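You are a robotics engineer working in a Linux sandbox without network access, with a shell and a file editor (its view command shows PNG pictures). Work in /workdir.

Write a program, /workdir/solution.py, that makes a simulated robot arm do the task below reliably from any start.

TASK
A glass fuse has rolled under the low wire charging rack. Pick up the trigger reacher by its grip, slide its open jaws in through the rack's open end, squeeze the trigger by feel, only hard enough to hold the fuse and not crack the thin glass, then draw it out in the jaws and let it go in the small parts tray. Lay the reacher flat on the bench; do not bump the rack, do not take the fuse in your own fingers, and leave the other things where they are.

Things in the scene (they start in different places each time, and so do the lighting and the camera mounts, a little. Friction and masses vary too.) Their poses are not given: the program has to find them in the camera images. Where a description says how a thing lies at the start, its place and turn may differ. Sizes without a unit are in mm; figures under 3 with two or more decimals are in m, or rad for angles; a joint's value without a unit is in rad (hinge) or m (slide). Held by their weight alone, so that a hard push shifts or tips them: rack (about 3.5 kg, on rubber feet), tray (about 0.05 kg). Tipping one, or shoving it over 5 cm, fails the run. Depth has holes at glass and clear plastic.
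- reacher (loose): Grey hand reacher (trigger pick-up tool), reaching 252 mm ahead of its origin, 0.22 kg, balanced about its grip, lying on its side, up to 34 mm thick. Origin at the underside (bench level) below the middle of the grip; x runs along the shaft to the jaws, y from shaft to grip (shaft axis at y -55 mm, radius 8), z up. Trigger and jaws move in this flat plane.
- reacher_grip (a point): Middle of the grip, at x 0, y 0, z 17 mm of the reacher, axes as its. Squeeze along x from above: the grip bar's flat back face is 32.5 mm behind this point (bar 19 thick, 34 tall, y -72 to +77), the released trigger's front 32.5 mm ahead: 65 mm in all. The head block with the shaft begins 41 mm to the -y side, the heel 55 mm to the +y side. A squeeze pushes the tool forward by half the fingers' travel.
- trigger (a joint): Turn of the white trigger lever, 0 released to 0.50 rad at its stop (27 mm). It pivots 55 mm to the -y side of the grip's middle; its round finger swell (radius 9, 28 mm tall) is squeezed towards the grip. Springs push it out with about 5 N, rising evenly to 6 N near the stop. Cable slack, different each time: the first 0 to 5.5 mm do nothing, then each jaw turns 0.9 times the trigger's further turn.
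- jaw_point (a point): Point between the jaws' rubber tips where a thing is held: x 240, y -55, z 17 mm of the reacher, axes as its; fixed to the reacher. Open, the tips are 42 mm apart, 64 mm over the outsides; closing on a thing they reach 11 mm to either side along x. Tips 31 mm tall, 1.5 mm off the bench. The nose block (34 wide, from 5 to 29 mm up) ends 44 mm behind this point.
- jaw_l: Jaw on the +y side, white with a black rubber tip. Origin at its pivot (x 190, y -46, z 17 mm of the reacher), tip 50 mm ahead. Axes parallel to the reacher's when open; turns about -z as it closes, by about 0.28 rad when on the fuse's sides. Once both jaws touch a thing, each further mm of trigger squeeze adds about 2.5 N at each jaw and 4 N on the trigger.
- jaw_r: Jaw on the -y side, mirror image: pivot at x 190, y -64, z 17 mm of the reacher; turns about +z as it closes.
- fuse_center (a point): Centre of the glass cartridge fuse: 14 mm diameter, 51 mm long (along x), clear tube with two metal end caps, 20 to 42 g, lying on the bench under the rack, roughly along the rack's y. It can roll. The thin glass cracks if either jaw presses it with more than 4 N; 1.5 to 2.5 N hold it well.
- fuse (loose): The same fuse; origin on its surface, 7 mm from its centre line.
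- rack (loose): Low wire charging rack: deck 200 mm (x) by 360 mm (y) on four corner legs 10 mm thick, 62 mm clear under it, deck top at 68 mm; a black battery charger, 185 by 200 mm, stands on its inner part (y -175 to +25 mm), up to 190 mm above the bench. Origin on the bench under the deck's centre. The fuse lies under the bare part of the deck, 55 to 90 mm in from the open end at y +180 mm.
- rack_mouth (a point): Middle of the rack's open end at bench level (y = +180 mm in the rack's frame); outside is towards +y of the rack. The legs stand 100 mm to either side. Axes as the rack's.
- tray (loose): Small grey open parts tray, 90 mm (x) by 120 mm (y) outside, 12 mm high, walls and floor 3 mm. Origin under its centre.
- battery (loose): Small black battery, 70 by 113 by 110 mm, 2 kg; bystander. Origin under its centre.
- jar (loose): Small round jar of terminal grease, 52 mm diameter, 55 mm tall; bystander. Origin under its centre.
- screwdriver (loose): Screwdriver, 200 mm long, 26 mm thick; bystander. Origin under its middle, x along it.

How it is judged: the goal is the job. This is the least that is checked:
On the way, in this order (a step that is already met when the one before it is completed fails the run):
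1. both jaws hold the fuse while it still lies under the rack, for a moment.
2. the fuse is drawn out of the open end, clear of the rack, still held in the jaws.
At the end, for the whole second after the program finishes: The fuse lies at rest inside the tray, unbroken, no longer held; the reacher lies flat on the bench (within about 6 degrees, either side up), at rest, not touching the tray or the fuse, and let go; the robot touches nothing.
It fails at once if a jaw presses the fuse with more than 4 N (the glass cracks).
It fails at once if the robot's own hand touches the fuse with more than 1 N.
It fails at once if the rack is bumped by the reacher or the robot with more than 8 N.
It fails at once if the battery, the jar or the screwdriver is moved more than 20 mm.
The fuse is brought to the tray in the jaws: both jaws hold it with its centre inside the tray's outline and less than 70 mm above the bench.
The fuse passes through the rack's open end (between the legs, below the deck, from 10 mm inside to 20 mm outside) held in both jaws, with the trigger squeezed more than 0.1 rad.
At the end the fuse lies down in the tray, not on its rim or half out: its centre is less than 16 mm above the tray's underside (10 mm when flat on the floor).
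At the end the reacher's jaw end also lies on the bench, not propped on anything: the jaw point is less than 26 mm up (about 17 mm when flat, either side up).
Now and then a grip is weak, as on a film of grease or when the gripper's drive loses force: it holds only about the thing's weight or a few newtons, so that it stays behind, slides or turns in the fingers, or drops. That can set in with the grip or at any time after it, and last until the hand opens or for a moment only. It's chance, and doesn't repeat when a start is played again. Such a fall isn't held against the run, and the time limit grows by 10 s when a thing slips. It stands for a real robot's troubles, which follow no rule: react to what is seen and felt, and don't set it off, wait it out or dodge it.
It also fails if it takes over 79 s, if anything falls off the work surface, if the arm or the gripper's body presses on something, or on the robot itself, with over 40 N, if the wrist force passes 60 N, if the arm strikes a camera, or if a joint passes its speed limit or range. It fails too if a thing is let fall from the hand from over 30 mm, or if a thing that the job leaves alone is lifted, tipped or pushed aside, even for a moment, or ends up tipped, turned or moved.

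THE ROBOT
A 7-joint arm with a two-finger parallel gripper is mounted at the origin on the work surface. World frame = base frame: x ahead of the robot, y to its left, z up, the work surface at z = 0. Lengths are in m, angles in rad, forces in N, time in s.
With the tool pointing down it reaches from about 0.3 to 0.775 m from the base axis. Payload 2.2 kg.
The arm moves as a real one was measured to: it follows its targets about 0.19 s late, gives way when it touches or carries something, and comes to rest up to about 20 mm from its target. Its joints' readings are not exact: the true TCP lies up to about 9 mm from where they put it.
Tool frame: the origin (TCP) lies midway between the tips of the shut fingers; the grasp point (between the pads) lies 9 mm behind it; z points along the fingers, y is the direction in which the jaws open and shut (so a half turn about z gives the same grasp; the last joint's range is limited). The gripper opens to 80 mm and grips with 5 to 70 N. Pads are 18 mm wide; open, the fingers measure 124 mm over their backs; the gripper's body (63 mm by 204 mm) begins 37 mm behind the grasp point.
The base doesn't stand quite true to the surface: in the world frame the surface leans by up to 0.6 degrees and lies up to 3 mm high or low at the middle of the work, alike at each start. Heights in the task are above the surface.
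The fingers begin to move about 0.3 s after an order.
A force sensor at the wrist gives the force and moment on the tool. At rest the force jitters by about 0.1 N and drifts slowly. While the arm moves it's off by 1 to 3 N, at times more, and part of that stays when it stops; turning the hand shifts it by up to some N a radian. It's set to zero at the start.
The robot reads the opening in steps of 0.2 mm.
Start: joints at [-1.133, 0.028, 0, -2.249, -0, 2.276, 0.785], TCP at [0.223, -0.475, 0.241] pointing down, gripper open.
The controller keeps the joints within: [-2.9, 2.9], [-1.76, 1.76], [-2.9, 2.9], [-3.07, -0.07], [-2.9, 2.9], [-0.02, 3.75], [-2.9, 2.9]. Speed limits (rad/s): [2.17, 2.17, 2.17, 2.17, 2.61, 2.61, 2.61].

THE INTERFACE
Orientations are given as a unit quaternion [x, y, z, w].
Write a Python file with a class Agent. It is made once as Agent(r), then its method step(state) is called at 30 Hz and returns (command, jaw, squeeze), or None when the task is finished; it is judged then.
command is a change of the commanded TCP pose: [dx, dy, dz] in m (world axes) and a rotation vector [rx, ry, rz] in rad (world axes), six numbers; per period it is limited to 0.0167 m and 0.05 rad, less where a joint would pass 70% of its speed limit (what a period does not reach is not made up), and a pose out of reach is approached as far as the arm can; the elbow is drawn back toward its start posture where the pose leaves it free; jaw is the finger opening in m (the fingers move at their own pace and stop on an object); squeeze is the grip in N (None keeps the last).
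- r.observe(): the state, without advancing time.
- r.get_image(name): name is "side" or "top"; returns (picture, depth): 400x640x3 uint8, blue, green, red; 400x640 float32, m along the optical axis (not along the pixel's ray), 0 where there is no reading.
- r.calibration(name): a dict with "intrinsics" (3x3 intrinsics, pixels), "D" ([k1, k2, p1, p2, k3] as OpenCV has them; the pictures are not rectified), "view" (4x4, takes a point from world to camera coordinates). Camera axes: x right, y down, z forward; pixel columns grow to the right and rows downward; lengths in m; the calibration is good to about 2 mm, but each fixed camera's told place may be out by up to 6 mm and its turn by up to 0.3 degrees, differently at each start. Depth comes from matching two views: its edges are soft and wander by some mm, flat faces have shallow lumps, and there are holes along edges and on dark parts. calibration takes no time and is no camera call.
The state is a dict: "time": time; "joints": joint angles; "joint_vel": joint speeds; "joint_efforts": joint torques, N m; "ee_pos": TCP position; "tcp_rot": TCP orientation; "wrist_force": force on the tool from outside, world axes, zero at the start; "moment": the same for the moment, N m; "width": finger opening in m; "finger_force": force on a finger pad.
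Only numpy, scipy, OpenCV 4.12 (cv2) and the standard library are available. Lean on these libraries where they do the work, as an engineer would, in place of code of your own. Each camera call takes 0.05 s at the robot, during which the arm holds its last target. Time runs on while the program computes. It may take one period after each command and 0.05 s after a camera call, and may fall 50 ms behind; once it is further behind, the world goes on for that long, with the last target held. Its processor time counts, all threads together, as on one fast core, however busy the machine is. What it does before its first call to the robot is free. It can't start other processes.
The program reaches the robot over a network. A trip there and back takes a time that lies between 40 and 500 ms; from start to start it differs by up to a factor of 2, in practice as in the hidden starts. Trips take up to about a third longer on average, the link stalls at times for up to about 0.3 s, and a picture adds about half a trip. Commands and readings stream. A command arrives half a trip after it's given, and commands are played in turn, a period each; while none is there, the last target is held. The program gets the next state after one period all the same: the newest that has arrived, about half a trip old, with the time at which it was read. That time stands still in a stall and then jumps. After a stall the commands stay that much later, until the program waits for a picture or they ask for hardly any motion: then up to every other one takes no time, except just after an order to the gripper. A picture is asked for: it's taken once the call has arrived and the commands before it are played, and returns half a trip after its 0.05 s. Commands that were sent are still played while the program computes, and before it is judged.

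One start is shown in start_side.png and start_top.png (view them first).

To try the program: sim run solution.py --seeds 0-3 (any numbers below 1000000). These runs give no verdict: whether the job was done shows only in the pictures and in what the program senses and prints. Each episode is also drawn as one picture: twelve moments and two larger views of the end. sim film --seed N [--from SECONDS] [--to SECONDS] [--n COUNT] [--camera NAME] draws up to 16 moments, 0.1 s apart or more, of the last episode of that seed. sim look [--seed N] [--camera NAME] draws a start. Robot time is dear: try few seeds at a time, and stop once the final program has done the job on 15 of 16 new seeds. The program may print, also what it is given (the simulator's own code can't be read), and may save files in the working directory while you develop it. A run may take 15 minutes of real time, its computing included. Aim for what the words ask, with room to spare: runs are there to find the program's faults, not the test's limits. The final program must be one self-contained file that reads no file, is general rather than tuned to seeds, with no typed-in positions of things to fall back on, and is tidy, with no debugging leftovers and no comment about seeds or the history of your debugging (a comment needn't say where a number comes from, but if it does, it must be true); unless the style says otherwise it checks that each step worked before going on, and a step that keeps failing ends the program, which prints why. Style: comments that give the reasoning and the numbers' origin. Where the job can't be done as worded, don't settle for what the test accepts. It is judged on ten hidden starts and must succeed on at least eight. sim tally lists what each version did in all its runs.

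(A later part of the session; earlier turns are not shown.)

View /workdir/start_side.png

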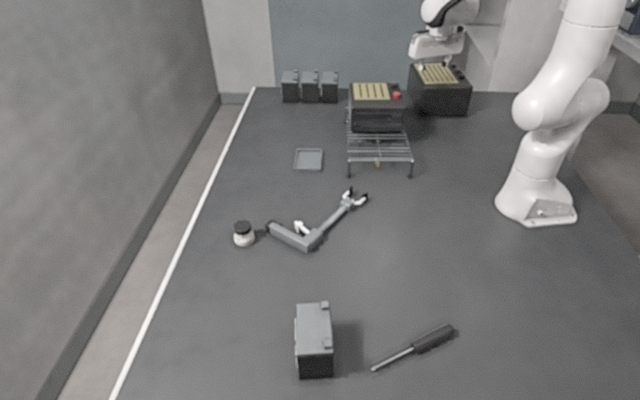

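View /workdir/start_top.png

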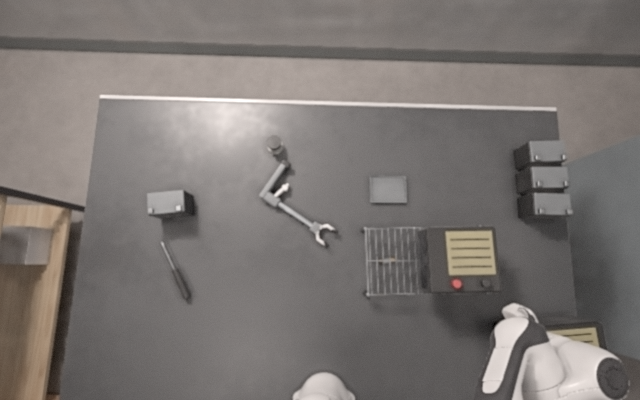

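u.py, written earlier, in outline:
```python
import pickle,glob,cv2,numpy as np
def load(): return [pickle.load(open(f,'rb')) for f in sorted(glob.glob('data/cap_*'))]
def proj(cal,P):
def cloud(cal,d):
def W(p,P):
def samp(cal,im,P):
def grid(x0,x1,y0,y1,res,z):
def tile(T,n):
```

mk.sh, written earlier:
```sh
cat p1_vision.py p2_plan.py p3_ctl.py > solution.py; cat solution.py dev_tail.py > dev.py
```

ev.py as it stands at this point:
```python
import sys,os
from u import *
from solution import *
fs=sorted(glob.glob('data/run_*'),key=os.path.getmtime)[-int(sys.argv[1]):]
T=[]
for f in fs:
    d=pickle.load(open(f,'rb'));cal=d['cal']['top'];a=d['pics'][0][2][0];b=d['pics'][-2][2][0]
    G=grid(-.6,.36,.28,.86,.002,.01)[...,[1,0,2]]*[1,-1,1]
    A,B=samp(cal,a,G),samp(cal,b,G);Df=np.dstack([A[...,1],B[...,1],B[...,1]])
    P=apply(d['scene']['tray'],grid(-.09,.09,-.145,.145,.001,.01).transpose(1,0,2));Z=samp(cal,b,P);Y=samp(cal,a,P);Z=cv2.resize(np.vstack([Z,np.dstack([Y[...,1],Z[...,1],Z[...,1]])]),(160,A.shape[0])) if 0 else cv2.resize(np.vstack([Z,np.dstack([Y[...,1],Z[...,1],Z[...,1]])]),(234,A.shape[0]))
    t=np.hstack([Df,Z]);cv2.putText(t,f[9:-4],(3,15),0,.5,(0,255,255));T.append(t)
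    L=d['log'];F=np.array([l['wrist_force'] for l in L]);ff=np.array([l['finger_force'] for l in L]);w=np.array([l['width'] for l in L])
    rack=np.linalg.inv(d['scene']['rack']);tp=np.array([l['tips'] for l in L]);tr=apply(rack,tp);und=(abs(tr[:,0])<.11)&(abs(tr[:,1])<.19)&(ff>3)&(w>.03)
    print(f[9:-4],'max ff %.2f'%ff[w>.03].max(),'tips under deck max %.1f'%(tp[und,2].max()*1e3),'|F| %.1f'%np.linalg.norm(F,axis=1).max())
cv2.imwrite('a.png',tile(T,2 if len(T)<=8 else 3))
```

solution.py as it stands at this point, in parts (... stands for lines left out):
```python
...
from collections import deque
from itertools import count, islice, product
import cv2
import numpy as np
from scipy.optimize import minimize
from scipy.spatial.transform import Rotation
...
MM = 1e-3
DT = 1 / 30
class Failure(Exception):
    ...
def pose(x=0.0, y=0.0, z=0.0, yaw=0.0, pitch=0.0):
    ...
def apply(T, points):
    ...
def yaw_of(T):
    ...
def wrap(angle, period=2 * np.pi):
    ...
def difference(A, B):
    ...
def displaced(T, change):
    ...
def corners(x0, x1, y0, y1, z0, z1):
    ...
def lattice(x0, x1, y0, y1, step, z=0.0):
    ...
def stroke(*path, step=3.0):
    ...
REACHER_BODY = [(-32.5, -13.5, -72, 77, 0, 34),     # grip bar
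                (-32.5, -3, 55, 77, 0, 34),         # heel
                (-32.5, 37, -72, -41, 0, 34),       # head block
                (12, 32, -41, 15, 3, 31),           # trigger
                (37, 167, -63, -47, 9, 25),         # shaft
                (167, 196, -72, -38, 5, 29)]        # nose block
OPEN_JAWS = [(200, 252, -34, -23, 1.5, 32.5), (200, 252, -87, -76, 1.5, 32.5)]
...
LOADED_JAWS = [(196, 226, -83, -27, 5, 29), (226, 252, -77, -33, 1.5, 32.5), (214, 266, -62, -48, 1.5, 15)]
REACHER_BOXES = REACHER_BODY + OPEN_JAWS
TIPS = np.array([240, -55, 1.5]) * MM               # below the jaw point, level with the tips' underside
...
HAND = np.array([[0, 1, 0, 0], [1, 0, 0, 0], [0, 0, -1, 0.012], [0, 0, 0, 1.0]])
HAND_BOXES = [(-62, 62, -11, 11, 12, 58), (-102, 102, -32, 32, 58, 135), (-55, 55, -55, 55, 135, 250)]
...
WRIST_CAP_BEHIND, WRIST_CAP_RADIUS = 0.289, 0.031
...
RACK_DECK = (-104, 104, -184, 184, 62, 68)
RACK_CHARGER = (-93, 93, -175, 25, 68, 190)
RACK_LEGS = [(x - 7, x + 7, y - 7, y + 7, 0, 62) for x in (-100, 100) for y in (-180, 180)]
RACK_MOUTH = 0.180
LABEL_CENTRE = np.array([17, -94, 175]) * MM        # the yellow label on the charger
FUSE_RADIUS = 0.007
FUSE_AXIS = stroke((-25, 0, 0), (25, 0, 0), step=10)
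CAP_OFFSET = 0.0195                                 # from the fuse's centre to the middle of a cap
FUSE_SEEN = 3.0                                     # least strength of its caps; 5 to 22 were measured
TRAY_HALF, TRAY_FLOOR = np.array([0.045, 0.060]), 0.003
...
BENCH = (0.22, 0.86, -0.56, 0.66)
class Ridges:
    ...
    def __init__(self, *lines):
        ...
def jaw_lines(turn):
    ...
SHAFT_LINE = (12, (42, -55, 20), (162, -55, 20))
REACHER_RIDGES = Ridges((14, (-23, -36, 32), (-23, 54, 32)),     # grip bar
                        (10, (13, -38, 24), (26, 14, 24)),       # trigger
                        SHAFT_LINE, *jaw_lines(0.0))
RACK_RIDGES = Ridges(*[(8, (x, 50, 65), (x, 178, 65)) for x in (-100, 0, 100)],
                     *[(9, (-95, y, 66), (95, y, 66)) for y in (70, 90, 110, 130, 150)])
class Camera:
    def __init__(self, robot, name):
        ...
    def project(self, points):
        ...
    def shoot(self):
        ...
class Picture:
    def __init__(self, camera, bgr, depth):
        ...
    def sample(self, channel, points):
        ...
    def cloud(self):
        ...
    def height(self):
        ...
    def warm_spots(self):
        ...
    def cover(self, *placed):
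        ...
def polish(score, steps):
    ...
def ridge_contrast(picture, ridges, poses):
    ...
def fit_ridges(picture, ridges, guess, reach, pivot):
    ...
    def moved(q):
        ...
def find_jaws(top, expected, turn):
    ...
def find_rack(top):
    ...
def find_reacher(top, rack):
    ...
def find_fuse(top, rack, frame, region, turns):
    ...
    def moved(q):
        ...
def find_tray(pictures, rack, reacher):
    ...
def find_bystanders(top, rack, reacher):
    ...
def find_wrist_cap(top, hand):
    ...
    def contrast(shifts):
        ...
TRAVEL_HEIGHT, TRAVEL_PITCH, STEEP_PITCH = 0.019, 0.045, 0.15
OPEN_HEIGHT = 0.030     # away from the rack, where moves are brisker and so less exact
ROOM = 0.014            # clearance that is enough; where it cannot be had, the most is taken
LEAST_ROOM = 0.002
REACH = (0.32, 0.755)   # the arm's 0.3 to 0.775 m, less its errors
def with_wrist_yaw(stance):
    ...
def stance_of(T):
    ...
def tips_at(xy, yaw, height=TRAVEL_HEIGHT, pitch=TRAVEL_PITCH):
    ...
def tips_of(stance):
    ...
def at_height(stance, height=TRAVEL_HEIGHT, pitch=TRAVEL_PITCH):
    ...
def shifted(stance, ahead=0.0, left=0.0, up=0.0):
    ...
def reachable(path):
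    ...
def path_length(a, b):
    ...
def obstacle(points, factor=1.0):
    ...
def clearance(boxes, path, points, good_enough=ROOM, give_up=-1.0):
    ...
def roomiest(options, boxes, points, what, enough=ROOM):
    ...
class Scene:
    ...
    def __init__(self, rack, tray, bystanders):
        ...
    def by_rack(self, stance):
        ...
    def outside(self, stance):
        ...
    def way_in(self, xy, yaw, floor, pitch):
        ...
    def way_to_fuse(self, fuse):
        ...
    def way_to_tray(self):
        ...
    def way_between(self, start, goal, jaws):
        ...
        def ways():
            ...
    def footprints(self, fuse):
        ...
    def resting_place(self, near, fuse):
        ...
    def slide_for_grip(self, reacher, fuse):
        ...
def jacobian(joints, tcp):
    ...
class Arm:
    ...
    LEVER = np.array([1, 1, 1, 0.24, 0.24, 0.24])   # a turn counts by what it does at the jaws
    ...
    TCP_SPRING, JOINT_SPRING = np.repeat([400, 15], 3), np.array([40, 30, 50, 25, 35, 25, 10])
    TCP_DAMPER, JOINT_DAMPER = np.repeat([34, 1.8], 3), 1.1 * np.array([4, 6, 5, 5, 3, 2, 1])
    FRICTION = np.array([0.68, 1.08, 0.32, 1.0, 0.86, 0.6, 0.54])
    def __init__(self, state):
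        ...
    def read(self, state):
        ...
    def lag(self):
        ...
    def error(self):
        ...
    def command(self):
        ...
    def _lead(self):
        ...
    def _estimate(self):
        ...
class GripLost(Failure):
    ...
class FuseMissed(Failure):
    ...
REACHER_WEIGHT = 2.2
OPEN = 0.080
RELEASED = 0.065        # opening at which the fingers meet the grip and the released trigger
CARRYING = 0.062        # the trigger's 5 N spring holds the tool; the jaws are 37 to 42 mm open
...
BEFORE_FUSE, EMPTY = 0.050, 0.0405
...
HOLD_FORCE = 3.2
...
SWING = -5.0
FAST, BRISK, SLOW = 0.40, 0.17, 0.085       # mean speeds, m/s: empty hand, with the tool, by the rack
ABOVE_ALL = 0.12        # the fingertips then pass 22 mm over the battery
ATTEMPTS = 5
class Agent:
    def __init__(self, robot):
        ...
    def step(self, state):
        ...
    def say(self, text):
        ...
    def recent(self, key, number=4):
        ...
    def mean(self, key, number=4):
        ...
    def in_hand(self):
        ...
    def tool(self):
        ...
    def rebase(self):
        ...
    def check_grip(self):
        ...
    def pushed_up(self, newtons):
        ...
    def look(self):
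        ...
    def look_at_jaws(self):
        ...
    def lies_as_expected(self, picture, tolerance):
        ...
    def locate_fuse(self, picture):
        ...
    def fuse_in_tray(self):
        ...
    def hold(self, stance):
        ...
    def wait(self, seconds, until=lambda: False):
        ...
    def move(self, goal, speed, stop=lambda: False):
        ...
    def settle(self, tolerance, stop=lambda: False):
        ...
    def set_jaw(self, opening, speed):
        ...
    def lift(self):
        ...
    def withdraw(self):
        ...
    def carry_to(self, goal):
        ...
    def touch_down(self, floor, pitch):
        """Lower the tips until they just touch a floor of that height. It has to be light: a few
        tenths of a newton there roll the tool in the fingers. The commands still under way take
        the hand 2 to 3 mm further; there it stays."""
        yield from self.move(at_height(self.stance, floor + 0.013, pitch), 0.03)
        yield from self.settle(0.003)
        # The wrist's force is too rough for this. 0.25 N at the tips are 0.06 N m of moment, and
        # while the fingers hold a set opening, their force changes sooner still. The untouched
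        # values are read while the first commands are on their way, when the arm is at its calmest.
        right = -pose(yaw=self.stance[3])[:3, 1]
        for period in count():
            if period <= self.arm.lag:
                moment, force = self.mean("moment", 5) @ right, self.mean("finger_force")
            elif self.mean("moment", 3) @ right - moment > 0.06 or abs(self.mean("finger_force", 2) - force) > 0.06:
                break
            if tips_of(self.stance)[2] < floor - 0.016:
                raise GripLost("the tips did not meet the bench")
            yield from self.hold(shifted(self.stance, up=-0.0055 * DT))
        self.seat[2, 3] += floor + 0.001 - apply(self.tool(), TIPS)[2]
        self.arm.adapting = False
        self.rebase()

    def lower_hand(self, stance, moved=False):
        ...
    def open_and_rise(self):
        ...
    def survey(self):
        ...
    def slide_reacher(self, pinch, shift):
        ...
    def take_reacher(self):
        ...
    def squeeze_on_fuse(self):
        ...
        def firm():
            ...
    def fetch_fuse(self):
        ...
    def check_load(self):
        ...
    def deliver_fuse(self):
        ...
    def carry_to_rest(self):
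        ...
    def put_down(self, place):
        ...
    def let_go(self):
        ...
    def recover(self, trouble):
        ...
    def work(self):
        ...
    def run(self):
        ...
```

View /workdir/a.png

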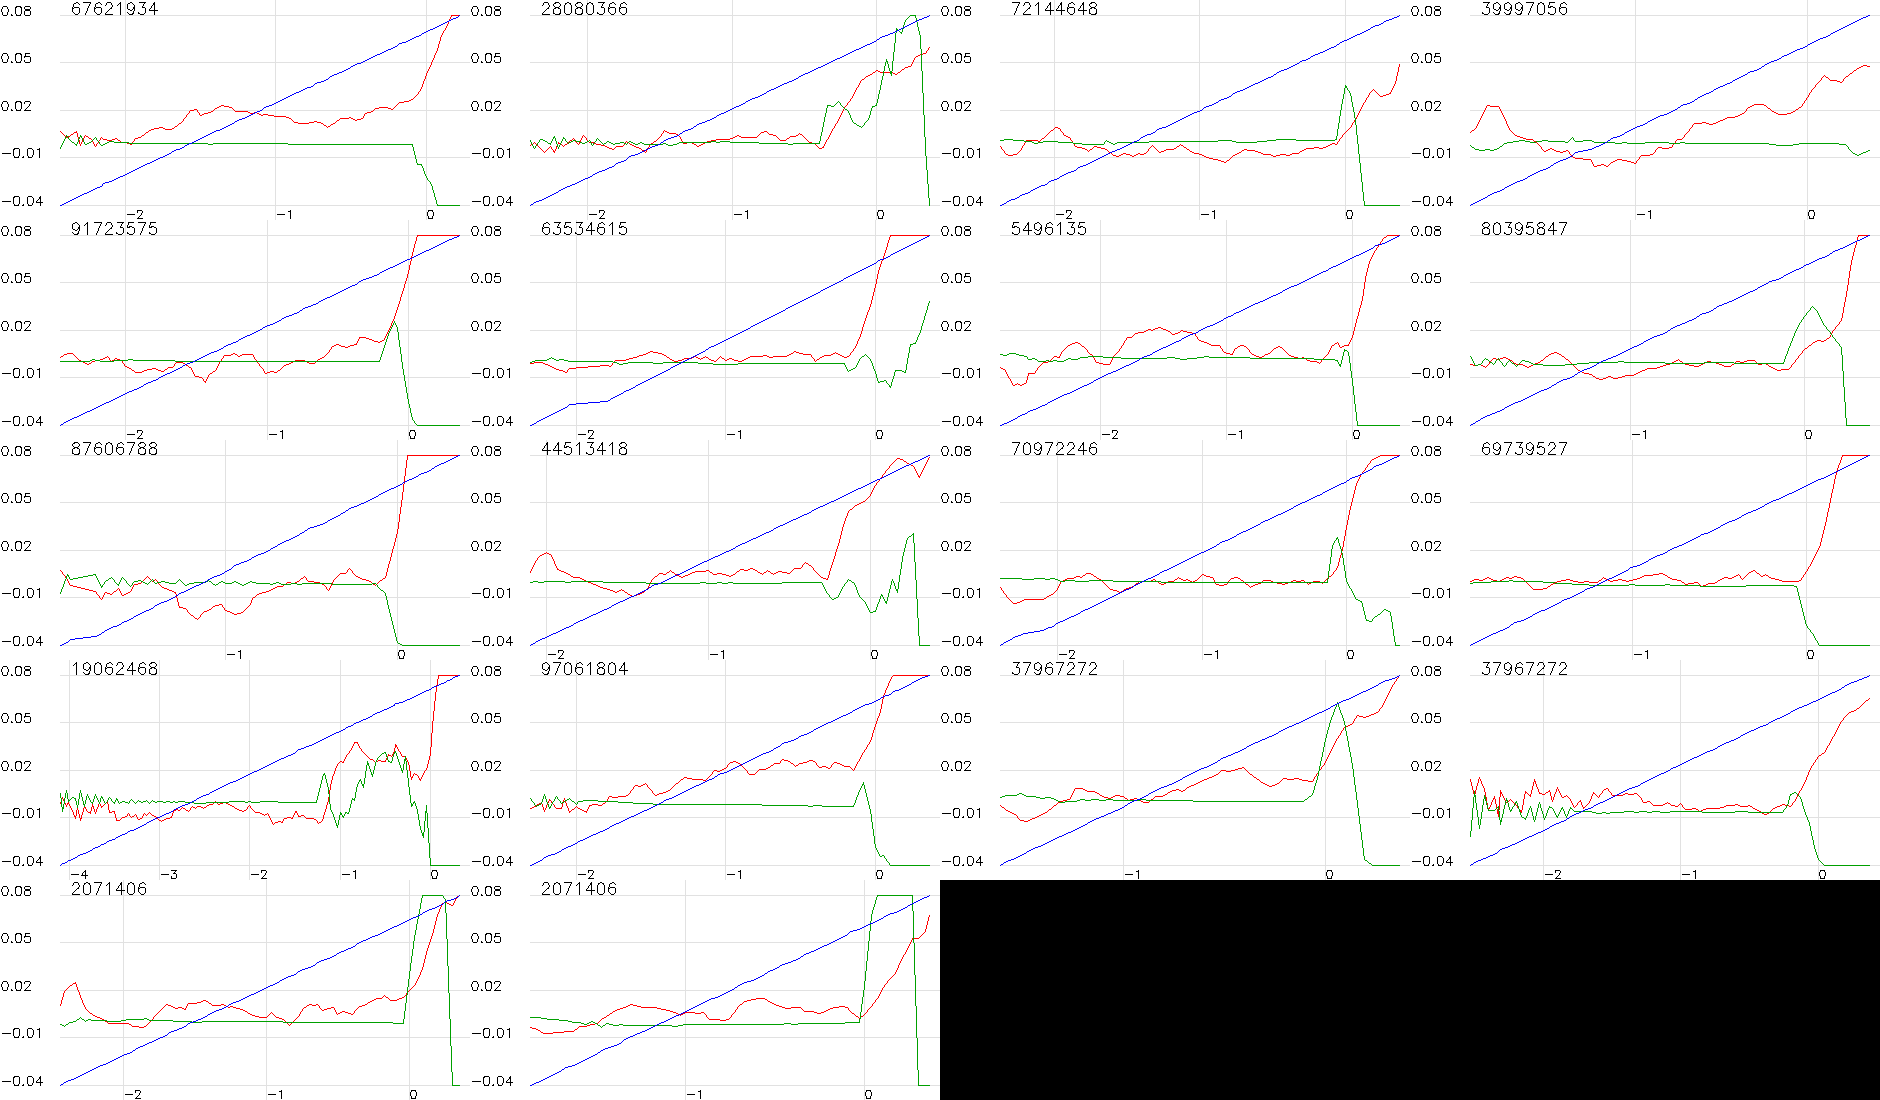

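```bash
cd /workdir; cat > td2.py <<'E'
import os
from u import *
from solution import *
for f in sorted(glob.glob('data/run_*'),key=os.path.getmtime)[7:]:
    L=pickle.load(open(f,'rb'))['log'];z=np.array([l['stance'][2] for l in L]);on=np.r_[False,abs(np.diff(z)+.0055/30)<1e-7,False]
    for a,b in np.flatnonzero(np.diff(on.astype(int))).reshape(-1,2):
        if b-a<8: continue
        ff=np.array([l['finger_force'] for l in L]);k=a+L[a]['lag'];base=ff[k-5:k+1].mean();x=abs(np.convolve(ff,[.5,.5])[k:b+12]-base)
        print(f[9:-4],'fuse' if L[a]['width']>.06 else 'tray',[int(np.argmax(x>th)+k-b) if (x>th).any() else None for th in(.012,.016,.02,.025,.03,.06)])
E
python3 td2.py | sort -k2,2
python3 - <<'E'
s=open('p3_ctl.py').read()
s=s.replace('''        # The wrist's force is too rough for this. 0.25 N at the tips are 0.06 N m of moment, and
        # while the fingers hold a set opening, their force changes sooner still. The untouched
        # values are read while the first commands are on their way, when the arm is at its calmest.
''','''        # The wrist's force is too rough for this. 0.25 N at the tips are 0.06 N m of moment, which
        # by itself wanders up to 0.04. While the fingers hold a set opening their force tells
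        # sooner: untouched, it was steady to about 0.01 N. The untouched values are read while the
        # first commands are on their way, when the arm is at its calmest.
''').replace('''self.mean("moment", 5) @ right, self.mean("finger_force")''','''self.mean("moment", 6) @ right, self.mean("finger_force", 6)''').replace('''            elif self.mean("moment", 3) @ right - moment > 0.06 or abs(self.mean("finger_force", 2) - force) > 0.06:''','''            elif (self.mean("moment", 3) @ right - moment > 0.06
                  or abs(self.mean("finger_force", 2) - force) > 0.025):''')
open('p3_ctl.py','w').write(s)
E
sh mk.sh; sed -n '1,/^class Agent/p' solution.py; awk 'length>120' solution.py
```

```text
19062468 fuse [-36, -36, -35, -35, -35, 1]
2071406 fuse [0, 0, 0, 0, 1, 1]
2071406 fuse [0, 0, 0, 1, 1, 1]
28080366 fuse [-10, -10, -10, -10, -10, 2]
37967272 fuse [-1, 0, 0, 0, 0, 1]
37967272 fuse [-6, -6, -5, -1, 0, 1]
39997056 fuse [9, None, None, None, None, None]
44513418 fuse [-7, -7, -6, 0, 0, 9]
5496135 fuse [-1, 1, 1, 1, 1, 1]
63534615 fuse [1, 1, 1, 2, 10, 11]
67621934 fuse [-2, -1, -1, -1, 0, 2]
69739527 fuse [-1, 0, 0, 0, 0, 1]
70972246 fuse [-3, -3, -2, -2, -2, 10]
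72144648 fuse [-1, -1, -1, 0, 0, 1]
80395847 fuse [-2, -2, -2, -2, -1, 1]
87606788 fuse [-2, -1, -1, -1, 0, 1]
91723575 fuse [-4, -4, -4, -4, -3, 1]
97061804 fuse [-2, -2, 0, 0, 0, 1]
19062468 tray [-5, -4, -2, 0, 2, None]
2071406 tray [-3, -2, 0, 1, 2, 9]
28080366 tray [4, 6, 9, 9, 10, None]
37967272 tray [-4, -2, -2, -1, 1, None]
39997056 tray [1, 5, 8, None, None, None]
44513418 tray [-1, 2, None, None, None, None]
5496135 tray [-3, 0, 3, 6, 10, None]
63534615 tray [3, 4, 6, 7, 9, None]
67621934 tray [-2, 5, 5, 6, 7, None]
69739527 tray [1, 4, 8, 9, None, None]
70972246 tray [10, 10, None, None, None, None]
72144648 tray [10, 11, 11, 11, None, None]
80395847 tray [-2, -1, 1, 4, None, None]
87606788 tray [0, 0, 1, 1, 11, None]
91723575 tray [9, 9, None, None, None, None]
97061804 tray [6, 7, 7, 8, 8, None]
"""Fetch a glass fuse from under a wire rack with a trigger reacher and put it in a tray.

Everything is planned in the world as the top camera sees it. The arm is tied to that world by
finding the dark cap on its wrist in the picture; heights near the bench are found by touch, and
the squeeze by the force on the finger pads. The job is written as generators that yield once per
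control period.
"""
from collections import deque
from itertools import count, islice, product

import cv2
import numpy as np
from scipy.optimize import minimize
from scipy.spatial.transform import Rotation

cv2.setNumThreads(1)    # all threads' processor time is charged, so more of them gain nothing

MM = 1e-3
DT = 1 / 30


class Failure(Exception):
    """A step did not work; the message says why."""


# ---------------------------------------------------------------- poses (4x4 matrices)

def pose(x=0.0, y=0.0, z=0.0, yaw=0.0, pitch=0.0):
    """A positive pitch puts the x axis nose down."""
    cy, sy, cp, sp = np.cos(yaw), np.sin(yaw), np.cos(pitch), np.sin(pitch)
    return np.array([[cy * cp, -sy, cy * sp, x], [sy * cp, cy, sy * sp, y], [-sp, 0, cp, z], [0, 0, 0, 1]])


def apply(T, points):
    return np.asarray(points) @ T[:3, :3].T + T[:3, 3]


def yaw_of(T):
    return np.arctan2(T[1, 0], T[0, 0])


def wrap(angle, period=2 * np.pi):
    return (angle + period / 2) % period - period / 2


def difference(A, B):
    """Shift and rotation vector, in world axes, that take B to A."""
    return np.r_[A[:3, 3] - B[:3, 3], Rotation.from_matrix(A[:3, :3] @ B[:3, :3].T).as_rotvec()]


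def displaced(T, change):
    """Inverse of `difference`."""
    out = pose(*(T[:3, 3] + change[:3]))
    out[:3, :3] = Rotation.from_rotvec(change[3:]).as_matrix() @ T[:3, :3]
    return out


def corners(x0, x1, y0, y1, z0, z1):
    """Corners in m of a box given in mm."""
    return np.array([(x, y, z) for x in (x0, x1) for y in (y0, y1) for z in (z0, z1)]) * MM


def lattice(x0, x1, y0, y1, step, z=0.0):
    """Points of a level grid; rows run along y, columns along x."""
    x, y = np.meshgrid(np.arange(x0, x1 + step / 2, step), np.arange(y0, y1 + step / 2, step))
    return np.dstack([x, y, np.full_like(x, z)])


def stroke(*path, step=3.0):
    """Points in m, about `step` mm apart, along a polyline given in mm."""
    path = np.array(path, float)
    return np.vstack([np.linspace(a, b, int(np.linalg.norm(b - a) / step) + 2)
                      for a, b in zip(path, path[1:])]) * MM


# ---------------------------------------------------------------- shapes
# Sizes are the task's; those it leaves out were measured in rectified, averaged top pictures.

# Boxes (x0, x1, y0, y1, z0, z1 in mm) in the reacher's frame.
REACHER_BODY = [(-32.5, -13.5, -72, 77, 0, 34),     # grip bar
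                (-32.5, -3, 55, 77, 0, 34),         # heel
                (-32.5, 37, -72, -41, 0, 34),       # head block
                (12, 32, -41, 15, 3, 31),           # trigger
                (37, 167, -63, -47, 9, 25),         # shaft
                (167, 196, -72, -38, 5, 29)]        # nose block
OPEN_JAWS = [(200, 252, -34, -23, 1.5, 32.5), (200, 252, -87, -76, 1.5, 32.5)]
# Jaws round the fuse, or just opened from it, and the fuse itself.
LOADED_JAWS = [(196, 226, -83, -27, 5, 29), (226, 252, -77, -33, 1.5, 32.5), (214, 266, -62, -48, 1.5, 15)]
REACHER_BOXES = REACHER_BODY + OPEN_JAWS
TIPS = np.array([240, -55, 1.5]) * MM               # below the jaw point, level with the tips' underside
# The hand on the grip, in the reacher's frame. The pads' middle is 21 mm up: a little above the
# grip's middle, which keeps the fingertips 12 mm off the bench.
HAND = np.array([[0, 1, 0, 0], [1, 0, 0, 0], [0, 0, -1, 0.012], [0, 0, 0, 1.0]])
HAND_BOXES = [(-62, 62, -11, 11, 12, 58), (-102, 102, -32, 32, 58, 135), (-55, 55, -55, 55, 135, 250)]
# The dark round cap on the wrist lies on the tool's axis (measured in top pictures and their depth).
WRIST_CAP_BEHIND, WRIST_CAP_RADIUS = 0.289, 0.031
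# Boxes in the rack's frame.
RACK_DECK = (-104, 104, -184, 184, 62, 68)
RACK_CHARGER = (-93, 93, -175, 25, 68, 190)
RACK_LEGS = [(x - 7, x + 7, y - 7, y + 7, 0, 62) for x in (-100, 100) for y in (-180, 180)]
RACK_MOUTH = 0.180
LABEL_CENTRE = np.array([17, -94, 175]) * MM        # the yellow label on the charger
FUSE_RADIUS = 0.007
FUSE_AXIS = stroke((-25, 0, 0), (25, 0, 0), step=10)
CAP_OFFSET = 0.0195                                 # from the fuse's centre to the middle of a cap
FUSE_SEEN = 3.0                                     # least strength of its caps; 5 to 22 were measured
TRAY_HALF, TRAY_FLOOR = np.array([0.045, 0.060]), 0.003
# The part of the bench that is searched: all that the reacher can be worked in.
BENCH = (0.22, 0.86, -0.56, 0.66)


class Ridges:
    """Bright lines of a thing, each as centre points with a darker flank on either side."""

    def __init__(self, *lines):
        self.centre, self.left, self.right = (np.empty((0, 3)) for _ in range(3))
        for flank, *path in lines:
            for a, b in zip(path, path[1:]):
                normal = np.cross([0, 0, 1], np.subtract(b, a))
                side = normal / np.linalg.norm(normal) * flank * MM
                points = stroke(a, b)
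                self.centre = np.vstack([self.centre, points])
                self.left = np.vstack([self.left, points + side])
                self.right = np.vstack([self.right, points - side])
        self.points = np.stack([self.centre, self.left, self.right])


def jaw_lines(turn):
    """The two white jaws as ridge lines, each closed by `turn` about its pivot."""
    arm = apply(pose(yaw=-turn), [(4, 4, 0), (18, 18, 0), (40, 19, 0)])
    return [(9, *[(190 + x, -55 + s * (9 + y), 22) for x, y, _ in arm]) for s in (1, -1)]


SHAFT_LINE = (12, (42, -55, 20), (162, -55, 20))
REACHER_RIDGES = Ridges((14, (-23, -36, 32), (-23, 54, 32)),     # grip bar
                        (10, (13, -38, 24), (26, 14, 24)),       # trigger
                        SHAFT_LINE, *jaw_lines(0.0))
RACK_RIDGES = Ridges(*[(8, (x, 50, 65), (x, 178, 65)) for x in (-100, 0, 100)],
                     *[(9, (-95, y, 66), (95, y, 66)) for y in (70, 90, 110, 130, 150)])


# ---------------------------------------------------------------- cameras

class Camera:
    def __init__(self, robot, name):
        self.robot, self.name = robot, name
        cal = robot.calibration(name)
        self.K, self.D, self.view = (np.array(cal[k], float) for k in ("intrinsics", "D", "view"))
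        to_world = np.linalg.inv(self.view)
        self.origin = to_world[:3, 3]
        pixels = lattice(0, 639, 0, 399, 1.0)[..., :2].reshape(-1, 1, 2)
        flat = cv2.undistortPoints(pixels, self.K, self.D).reshape(400, 640, 2)
        self.rays = (np.dstack([flat, np.ones((400, 640))]) @ to_world[:3, :3].T).astype(np.float32)

    def project(self, points):
        """Pixels of world points (cv2.projectPoints spends most of its time on a Jacobian)."""
        c = apply(self.view, points)
        x, y = c[..., 0] / c[..., 2], c[..., 1] / c[..., 2]
        k1, k2, p1, p2, k3 = self.D
        r2 = x * x + y * y
        radial = 1 + r2 * (k1 + r2 * (k2 + r2 * k3))
        u = x * radial + 2 * p1 * x * y + p2 * (r2 + 2 * x * x)
        v = y * radial + 2 * p2 * x * y + p1 * (r2 + 2 * y * y)
        return np.stack([self.K[0, 0] * u + self.K[0, 2], self.K[1, 1] * v + self.K[1, 2]], -1)

    def shoot(self):
        return Picture(self, *self.robot.get_image(self.name))


class Picture:
    def __init__(self, camera, bgr, depth):
        self.camera, self.depth = camera, depth
        self.bgr = bgr.astype(np.float32)
        # In logarithms a contrast is the same in dim and in bright light.
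        self.grey = np.log(self.bgr.mean(2) + 10)
        self._cloud = None

    def sample(self, channel, points):
        """Values of a channel at world points shaped (rows, columns, 3)."""
        pixels = self.camera.project(points).astype(np.float32)
        return cv2.remap(channel, pixels, None, cv2.INTER_LINEAR, borderMode=cv2.BORDER_REPLICATE)

    def cloud(self):
        """World point of each pixel; holes lie on the bench. Depth is out by up to 1 %,
        differently in each picture, so it is scaled to put the bench at z = 0."""
        if self._cloud is None:
            rays, origin = self.camera.rays, self.camera.origin.astype(np.float32)
            level = -origin[2] / np.minimum(rays[..., 2], -0.01)
            rows = rays[::6, ::6].reshape(-1, 3)
            hit = origin + rows * level[::6, ::6].reshape(-1, 1)
            ratio = (self.depth / level)[::6, ::6].ravel()
            inside = ((hit[:, :2] > BENCH[::2]) & (hit[:, :2] < BENCH[1::2])).all(1) & (ratio > 0)
            fit = np.array([0, 0, 0, np.median(ratio[inside])])
            terms = np.c_[rows, np.ones(len(rows))]
            for band in (0.015, 0.007):
                flat = inside & (abs(ratio - terms @ fit) < band)
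                fit = np.linalg.lstsq(terms[flat], ratio[flat], rcond=None)[0]
            fit = fit.astype(np.float32)
            depth = np.where(self.depth > 0, self.depth / (rays @ fit[:3] + fit[3]), level)
            self._cloud = origin + rays * depth[..., None]
        return self._cloud

    def height(self):
        return np.ascontiguousarray(self.cloud()[..., 2])

    def warm_spots(self):
        """Small spots that are redder than the light's own tint; the fuse's brass caps are such."""
        blue, green, red = cv2.split(self.bgr)
        tint = np.median(((red - blue) / (green + 1))[::6, ::6])
        warm = red - blue - tint * green
        return cv2.GaussianBlur(warm, (0, 0), 1.0) - cv2.blur(warm, (15, 15))

    def cover(self, *placed):
        """Mask of the pixels covered by boxes, given as (pose, boxes) pairs."""
        mask = np.zeros(self.depth.shape, np.uint8)
        for T, boxes in placed:
            for box in boxes:
                pixels = self.camera.project(apply(T, corners(*box))).round().astype(np.int32)
                cv2.fillConvexPoly(mask, cv2.convexHull(pixels), 1)
        return mask


# ---------------------------------------------------------------- finding things

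def polish(score, steps):
    """Local maximum of score near zero; `steps` are the first trial steps of its arguments."""
    n = len(steps)
    found = minimize(lambda q: -score(q * steps), np.zeros(n), method="Nelder-Mead",
                     options=dict(initial_simplex=np.vstack([np.zeros(n), np.eye(n)]),
                                  xatol=0.05, fatol=np.inf, maxfev=200))
    return found.x * steps, -found.fun


def ridge_contrast(picture, ridges, poses):
    """Mean contrast of the ridges for each pose; capped, so that no glint outweighs the shape."""
    points = np.stack([apply(T, ridges.points) for T in poses]).reshape(len(poses), -1, 3)
    centre, left, right = picture.sample(picture.grey, points).reshape(len(poses), 3, -1).swapaxes(0, 1)
    return (np.tanh(2 * (centre - left)) + np.tanh(2 * (centre - right))).mean(1) / 2


def fit_ridges(picture, ridges, guess, reach, pivot):
    """Slide and turn `guess` in its own plane until the ridges fit: (pose, contrast)."""
    about, back = pose(*pivot), pose(*np.negative(pivot))
    shifts = np.array([pose(*shift) for shift in lattice(-reach, reach, -reach, reach, 0.003).reshape(-1, 3)])
    guess = guess @ shifts[ridge_contrast(picture, ridges, guess @ shifts).argmax()]

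    def moved(q):
        return guess @ about @ pose(q[0], q[1], yaw=q[2]) @ back

    q, contrast = polish(lambda q: ridge_contrast(picture, ridges, [moved(q)])[0], [0.002, 0.002, 0.02])
    return moved(q), contrast


def find_jaws(top, expected, turn):
    """The reacher's front half, which the arm does not hide, near its expected pose:
    (how far the jaws are ahead, to the left and above it, contrast)."""
    front = Ridges((12, (110, -55, 20), (162, -55, 20)), *jaw_lines(turn))
    seen, contrast = fit_ridges(top, front, expected, 0.024, (0.2, -0.055, 0))
    ahead, left, _ = apply(np.linalg.inv(expected) @ seen, TIPS) - TIPS
    # The depth's soft edges make the small nose block read about 2 mm low.
    nose = apply(seen, lattice(0.172, 0.192, -0.064, -0.046, 0.003, 0.027))
    return np.array([ahead, left, np.median(top.sample(top.height(), nose) - nose[..., 2])]), contrast


def find_rack(top):
    """The label gives a first pose, the deck's wires a closer one."""
    step = 0.002
    grid = lattice(*BENCH[:2], -0.65, 0.1, step, LABEL_CENTRE[2])
    blue, green, red = cv2.split(top.sample(top.bgr, grid))
    yellow = (green - blue > 13) & (red - green < 0.15 * red)
    yellow = cv2.morphologyEx(yellow.astype(np.uint8), cv2.MORPH_CLOSE, np.ones((7, 7)))
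    outlines = cv2.findContours(yellow, cv2.RETR_EXTERNAL, cv2.CHAIN_APPROX_NONE)[0]
    for outline in sorted(outlines, key=cv2.contourArea, reverse=True)[:3]:
        (u, v), size, angle = cv2.minAreaRect(outline)
        if not 0.10 < min(size) * step <= max(size) * step < 0.15:      # the label is 120 by 130 mm
            continue
        centre = grid[0, 0] + (u * step, v * step, 0)
        yaw = wrap(np.radians(angle), np.pi / 2)
        fits = [fit_ridges(top, RACK_RIDGES, pose(*centre, yaw + turn) @ pose(*-LABEL_CENTRE),
                           0.003, (0, 0.11, 0)) for turn in (-0.03, 0.0, 0.03)]
        rack, contrast = max(fits, key=lambda fit: fit[1])
        if contrast > 0.08:
            return rack
    raise Failure("the rack is not to be seen")


def find_reacher(top, rack):
    """The reacher on the bench: its outline in the heights, then its ridges in the picture."""
    step, half = 0.005, 52
    height = top.height()
    unknown = cv2.dilate(top.cover((rack, [RACK_DECK])) | (height > 0.05), np.ones((5, 5)))
< truncated lines 326-488 >
...h):
    return all(REACH[0] < np.hypot(*stance[:2]) < REACH[1] and abs(with_wrist_yaw(stance)[1]) < 2.7
               for stance in path)


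def path_length(a, b):
    """Longest way that the grip or the tips go."""
    return max(np.linalg.norm(b[:3] - a[:3]), np.linalg.norm(tips_of(b) - tips_of(a)), 0.2 * abs(b[3] - a[3]))


def obstacle(points, factor=1.0):
    return np.c_[points, np.full(len(points), factor)]


def clearance(boxes, path, points, good_enough=ROOM, give_up=-1.0):
    """Least gap between boxes carried along a path of stances and obstacle points (x, y, z, factor
    on gaps to it). Heights are known about twice as well as places, so a gap in height counts double."""
    boxes = np.array(boxes) * MM
    low, high = boxes[:, ::2], boxes[:, 1::2]
    stances = [path[0]] + [a + (b - a) * u for a, b in zip(path, path[1:])
                           for u in np.linspace(0, 1, int(path_length(a, b) / 0.012) + 2)[1:]]
    least = good_enough
    for stance in stances:
        T = pose(*stance)
        local = (points[:, :3] - T[:3, 3]) @ T[:3, :3]
        near = ((local > low.min(0) - least) & (local < high.max(0) + least)).all(1)
        if near.any():
            gaps = np.maximum(np.maximum(low - local[near, None], local[near, None] - high), 0) * (1, 1, 2)
            least = min(least, (np.sqrt((gaps ** 2).sum(-1).min(1)) * points[near, 3]).min())
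            if least < give_up:
                break
    return least


def roomiest(options, boxes, points, what, enough=ROOM):
    """The first of the paths `options` that has enough clearance, or else the one with the most."""
    best, most = None, LEAST_ROOM
    for path in options:
        room = clearance(boxes, path, points, enough, min(most, enough))
        if room >= enough:
            return path
        if room > most:
            best, most = path, room + 0.0005    # a later option must be clearly better
    if best is None:
        raise Failure(f"there is no room {what}")
    return best


class Scene:
    """Where the things that stay put are, and ways between them."""

    def __init__(self, rack, tray, bystanders):
        self.rack, self.tray, self.bystanders = rack, tray, bystanders
        # The rack as points: the deck's underside and rim, the legs, the charger's near upright edges.
        frame = [stroke((x, -184, z), (x, 184, z), step=8) for x in (-104, 104) for z in (62, 68)]
        frame += [stroke((-104, y, 62), (104, y, 62), step=8) for y in range(184, -100, -20)]
        frame += [stroke((x + dx, y + dy, 0), (x + dx, y + dy, 62), step=8)
                  for x, y, dx, dy in product((-100, 100), (-180, 180), (-5, 5), (-5, 5))]
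        frame += [stroke((-93, -175, z), (-93, 25, z), (93, 25, z), (93, -175, z), step=15) for z in (100, 145, 190)]
        rim = stroke((-43, -58, 12), (43, -58, 12), (43, 58, 12), (-43, 58, 12), (-43, -58, 12), step=6)
        # Brushing the tray does no harm, so less room will do there.
        self.obstacles = np.vstack([obstacle(apply(rack, np.vstack(frame))), obstacle(bystanders),
                                    obstacle(apply(tray, rim), 1.7)])

    def by_rack(self, stance):
        """Is the tool's front half, or a fuse in its jaws, under the deck or within 25 mm of it?"""
        outline = stroke((120, -87, 0), (266, -87, 0), (266, -23, 0), (120, -23, 0), step=25)
        local = apply(np.linalg.inv(self.rack) @ pose(*stance), outline)
        return (abs(local[:, :2]) < (0.125, RACK_MOUTH + 0.025)).all(1).any()

    def outside(self, stance):
        """The stance drawn back along the shaft until it is clear of the rack."""
        while self.by_rack(stance):
            stance = shifted(stance, -0.01)
        return stance

    def way_in(self, xy, yaw, floor, pitch):
        """Stances outside the rack, above a spot, and down on its floor."""
        above = tips_at(xy, yaw)
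        if not self.by_rack(above):
            above = at_height(above, OPEN_HEIGHT)
        return [self.outside(above), above, at_height(above, floor + 0.002, pitch)]

    def way_to_fuse(self, fuse):
        """Along the fuse and nearly level if there is room; closing jaws can turn it a little.
        Under the rack, only ways through the open end count."""
        inwards = yaw_of(self.rack) - np.pi / 2
        along = inwards + wrap(yaw_of(fuse) - inwards, np.pi)
        options = product((0, np.pi), np.radians([0, 4, -4, 8, -8, 12, -12, 17, -17, 22, -22]),
                          (TRAVEL_PITCH, 0.1, STEEP_PITCH))
        ways = (self.way_in(fuse[:2, 3], along + end + skew, 0.0, pitch) for end, skew, pitch in options)
        ways = (way for way in filter(reachable, ways) if not self.by_rack(way[1])
                or apply(np.linalg.inv(self.rack), tips_of(way[0]))[1] > RACK_MOUTH)
        return roomiest(ways, REACHER_BOXES + HAND_BOXES, self.obstacles, "to reach the fuse")

    def way_to_tray(self):
        """To the tray's middle and along the rack if there is room, else off centre or askew."""
        options = sorted(product(range(-80, 81, 8), (0, 9, -9, 18, -18), (0, 12, -12, 24, -24)),
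                         key=lambda o: abs(o[0]) / 2 + abs(o[1]) * 1.5 + abs(o[2]))
        ways = (self.way_in(apply(self.tray, (x * MM, y * MM, 0))[:2],
                            yaw_of(self.rack) - np.pi / 2 + np.radians(turn), TRAY_FLOOR, STEEP_PITCH)
                for turn, x, y in options)
        return roomiest(filter(reachable, ways), REACHER_BODY + LOADED_JAWS + HAND_BOXES, self.obstacles,
                        "to reach the tray")

    def way_between(self, start, goal, jaws):
        """Straight if there is room, else backing off and coming in along the shaft. Over the top
        is the last choice, as a slip there would be a long fall."""
        boxes = REACHER_BODY + jaws + HAND_BOXES
        enough = min(clearance(boxes, [end], self.obstacles) for end in (start, goal)) - 0.001
        options = sorted(product((0, 0.06), (0, 0.05, 0.1, 0.16, 0.22), (0, 0.02, 0.055, 0.11)),
                         key=lambda o: o[0] + o[1] + 8 * o[2])

        def ways():
            for out, back, up in options:
                first, last = shifted(start, -out), shifted(goal, -back)
                if (not out or reachable([first])) and (not back or reachable([last])):
                    over = [at_height(end, OPEN_HEIGHT + up) for end in (first, last)]
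                    yield [start, first, *over, last, goal]

        return roomiest(ways(), boxes, self.obstacles, "to carry the reacher", max(enough, LEAST_ROOM))

    def footprints(self, fuse):
        """All that the reacher must not be left on, against or under, flattened onto the bench."""
        points = [self.obstacles[:, :3], apply(self.tray, lattice(-0.04, 0.04, -0.05, 0.05, 0.02).reshape(-1, 3))]
        if fuse is not None:
            points.append(apply(fuse, FUSE_AXIS))
        return obstacle(np.vstack(points) * (1, 1, 0) + (0, 0, 0.01))

    def resting_place(self, near, fuse):
        """The nearest place where the reacher can lie, and the hand let go, 30 mm from everything."""
        spots = sorted(product(np.arange(-0.24, 0.121, 0.03), np.arange(-0.24, 0.241, 0.03)),
                       key=lambda spot: np.hypot(*spot))
        places = ([shifted(np.r_[near[:2], 0, near[3], 0], *spot)] for spot in spots)
        boxes = REACHER_BOXES + [(-102, 102, -32, 32, 0, 135)]
        return roomiest(filter(reachable, places), boxes, self.footprints(fuse), "to lay the reacher down", 0.03)[0]

    def slide_for_grip(self, reacher, fuse):
        """The hand's body is 204 mm long and may not fit beside a neighbour of the grip. Then:
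        (stance that pinches the shaft, shift that frees the grip). None if the hand fits."""
        if clearance(HAND_BOXES, [reacher], self.obstacles) >= 0.012:
            return None
        pinches = (shifted(reacher, along, TIPS[1]) + (0, 0, 0, np.pi / 2, 0)
                   for along in (0.06, 0.08, 0.10, 0.12, 0.14))
        pinch = roomiest(filter(reachable, ([with_wrist_yaw(p)[0]] for p in pinches)), HAND_BOXES,
                         self.obstacles, "to pinch the shaft")[0]
        low = np.vstack([self.obstacles, obstacle(apply(fuse, FUSE_AXIS))])
        had = clearance(REACHER_BOXES, [reacher], low, 0.008) - 0.001
        for spot in sorted(product(np.arange(-0.09, 0.091, 0.01), repeat=2), key=lambda s: np.hypot(*s)):
            moved = shifted(reacher, *spot)
            if (reachable([moved]) and clearance(HAND_BOXES, [moved], self.obstacles, 0.022) >= 0.022
                    and clearance(REACHER_BOXES, [reacher, moved], low, had) >= had
                    and clearance(HAND_BOXES, [pinch, pinch + moved - reacher], self.obstacles, 0.008) >= 0.008):
                return pinch, moved - reacher
        raise Failure("there is no room for the hand at the grip")


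# ---------------------------------------------------------------- the arm

def jacobian(joints, tcp):
    """Of the TCP. The links are a Franka Panda's (modified DH); they reproduce the reported TCP."""
    links = [(0, 0.333, 0), (0, 0, -1), (0, 0.316, 1), (0.0825, 0, 1), (-0.0825, 0.384, -1), (0, 0, 1), (0.088, 0, 1)]
    T, frames = np.eye(4), []
    for (a, d, quarter), angle in zip(links, joints):
        c, s = 1 - abs(quarter), quarter
        T = T @ [[1, 0, 0, 0], [0, c, -s, 0], [0, s, c, 0], [0, 0, 0, 1]] @ pose(a, 0, d, angle)
        frames.append(T)
    axes, origins = np.array(frames)[:, :3, 2], np.array(frames)[:, :3, 3]
    return np.c_[np.cross(axes, tcp[:3, 3] - origins), axes].T


class Arm:
    """Makes the measured TCP follow `goal`. The arm acts as a spring between its target and its
    joints, so friction and load leave it 5 to 15 mm short. What a model of that explains is fed
    forward; the shortfall that remains is estimated and added as well. Each reading is compared
    with the command that caused it, `lag` periods earlier, which keeps the loop calm on a slow link."""

    LEVER = np.array([1, 1, 1, 0.24, 0.24, 0.24])   # a turn counts by what it does at the jaws
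    # Springs and dampers at the TCP and in the joints. The stiffnesses were assumed, the damping's
    # scale and the friction (N m) fitted to logged moves; the model explained those to about 1 mm.
    TCP_SPRING, JOINT_SPRING = np.repeat([400, 15], 3), np.array([40, 30, 50, 25, 35, 25, 10])
    TCP_DAMPER, JOINT_DAMPER = np.repeat([34, 1.8], 3), 1.1 * np.array([4, 6, 5, 5, 3, 2, 1])
    FRICTION = np.array([0.68, 1.08, 0.32, 1.0, 0.86, 0.6, 0.54])

    def __init__(self, state):
        self.time, self.adapting = -1.0, True
        self.read(state)
        self.goal = self.sent = self.tcp
        self.shortfall, self.load = np.zeros(6), 0.0        # load: weight in the hand, N
        self.sliding, self.speed = np.zeros(7), np.zeros(7)
        self.past = deque([(self.goal, self.shortfall)] * 60, maxlen=60)    # newest first
        self.lags = deque([14], maxlen=45)

    def read(self, state):
        self.fresh, self.time = state["time"] > self.time, state["time"]
        self.tcp = pose(*state["ee_pos"])
        self.tcp[:3, :3] = Rotation.from_quat(state["tcp_rot"]).as_matrix()
        self.jacobian = jacobian(state["joints"], self.tcp)

    @property
    def lag(self):
        return int(np.clip(np.median(self.lags), 7, 40))

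    def error(self):
        return np.linalg.norm(difference(self.goal, self.tcp) * self.LEVER)

    def command(self):
        if self.fresh:
            self._estimate()
        change = difference(displaced(self.goal, self.shortfall + self._lead()), self.sent)
        change /= max(1, np.linalg.norm(change[:3]) / 0.0166, np.linalg.norm(change[3:]) / 0.049)
        self.sent = displaced(self.sent, change)
        self.past.appendleft((self.goal, self.shortfall))
        return change

    def _lead(self):
        """How far the target has to be ahead of the goal to overcome friction, damping and load."""
        J = self.jacobian
        turning = np.linalg.pinv(J) @ difference(self.goal, self.past[0][0])
        self.sliding = np.clip(self.sliding + turning / 0.002, -1, 1)       # friction's direction
        self.speed += 0.5 * (turning / DT - self.speed)
        spring = J.T * self.TCP_SPRING @ J + np.diag(self.JOINT_SPRING)
        damper = J.T * self.TCP_DAMPER @ J + np.diag(self.JOINT_DAMPER)
        # Too much friction would overshoot, so a little is left. So is 0.1 s of the damping's
        # delay, which is alike in all joints and so keeps the TCP on its path.
        torque = 0.85 * self.FRICTION * self.sliding + (damper - 0.1 * spring) @ self.speed + self.load * J[2]
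        return J @ np.linalg.solve(spring, torque)

    def _estimate(self):
        goals = np.array([goal for goal, _ in self.past])
        errors = np.c_[goals[:, :3, 3] - self.tcp[:3, 3],
                       Rotation.from_matrix(goals[:, :3, :3] @ self.tcp[:3, :3].T).as_rotvec()]
        sizes = np.linalg.norm(errors * self.LEVER, axis=1)
        speeds = np.linalg.norm(np.diff(errors, axis=0) * self.LEVER, axis=1) / DT
        nearest = sizes[:-1].argmin()
        if speeds[nearest] > 0.1:       # only a brisk move shows the lag
            self.lags.append(nearest + 1)
        if self.adapting:
            lag = self.lag
            match = 3 + sizes[3:lag + 5].argmin()   # stalls change the lag: that is no error
            # In a brisk move most of the error is corner cutting, which passes by itself.
            gain = 0.13 / (1 + speeds[match] / 0.1)
            needed = np.clip(self.past[lag - 1][1] + errors[match], -0.03 / self.LEVER, 0.03 / self.LEVER)
            self.shortfall = self.shortfall + gain * (needed - self.shortfall)


# ---------------------------------------------------------------- the job

class GripLost(Failure):
    """The reacher is not, or no longer, well held: it has to be taken anew."""


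class FuseMissed(Failure):
    """The fuse is not where it should be, but the reacher is still held."""


REACHER_WEIGHT = 2.2
OPEN = 0.080
RELEASED = 0.065        # opening at which the fingers meet the grip and the released trigger
CARRYING = 0.062        # the trigger's 5 N spring holds the tool; the jaws are 37 to 42 mm open
# The jaws meet the fuse after 0.28 / 0.9 rad of trigger (17 mm) plus 0 to 5.5 mm of slack, so at
# an opening of 48 to 42.5 mm. Empty, they were measured to meet each other below 40.5 mm.
BEFORE_FUSE, EMPTY = 0.050, 0.0405
# 4 N more on the trigger are 2.5 N at each jaw, so 3.2 N give 2 N: half of what cracks the glass.
HOLD_FORCE = 3.2
# The trigger's round swell rolls on the pad and swings the tool in the fingers. Measured: 0.005 rad
# per mm of squeeze, 25 mm at the jaws in all. The hand turns against it.
SWING = -5.0
FAST, BRISK, SLOW = 0.40, 0.17, 0.085       # mean speeds, m/s: empty hand, with the tool, by the rack
ABOVE_ALL = 0.12        # the fingertips then pass 22 mm over the battery
ATTEMPTS = 5


class Agent:
```

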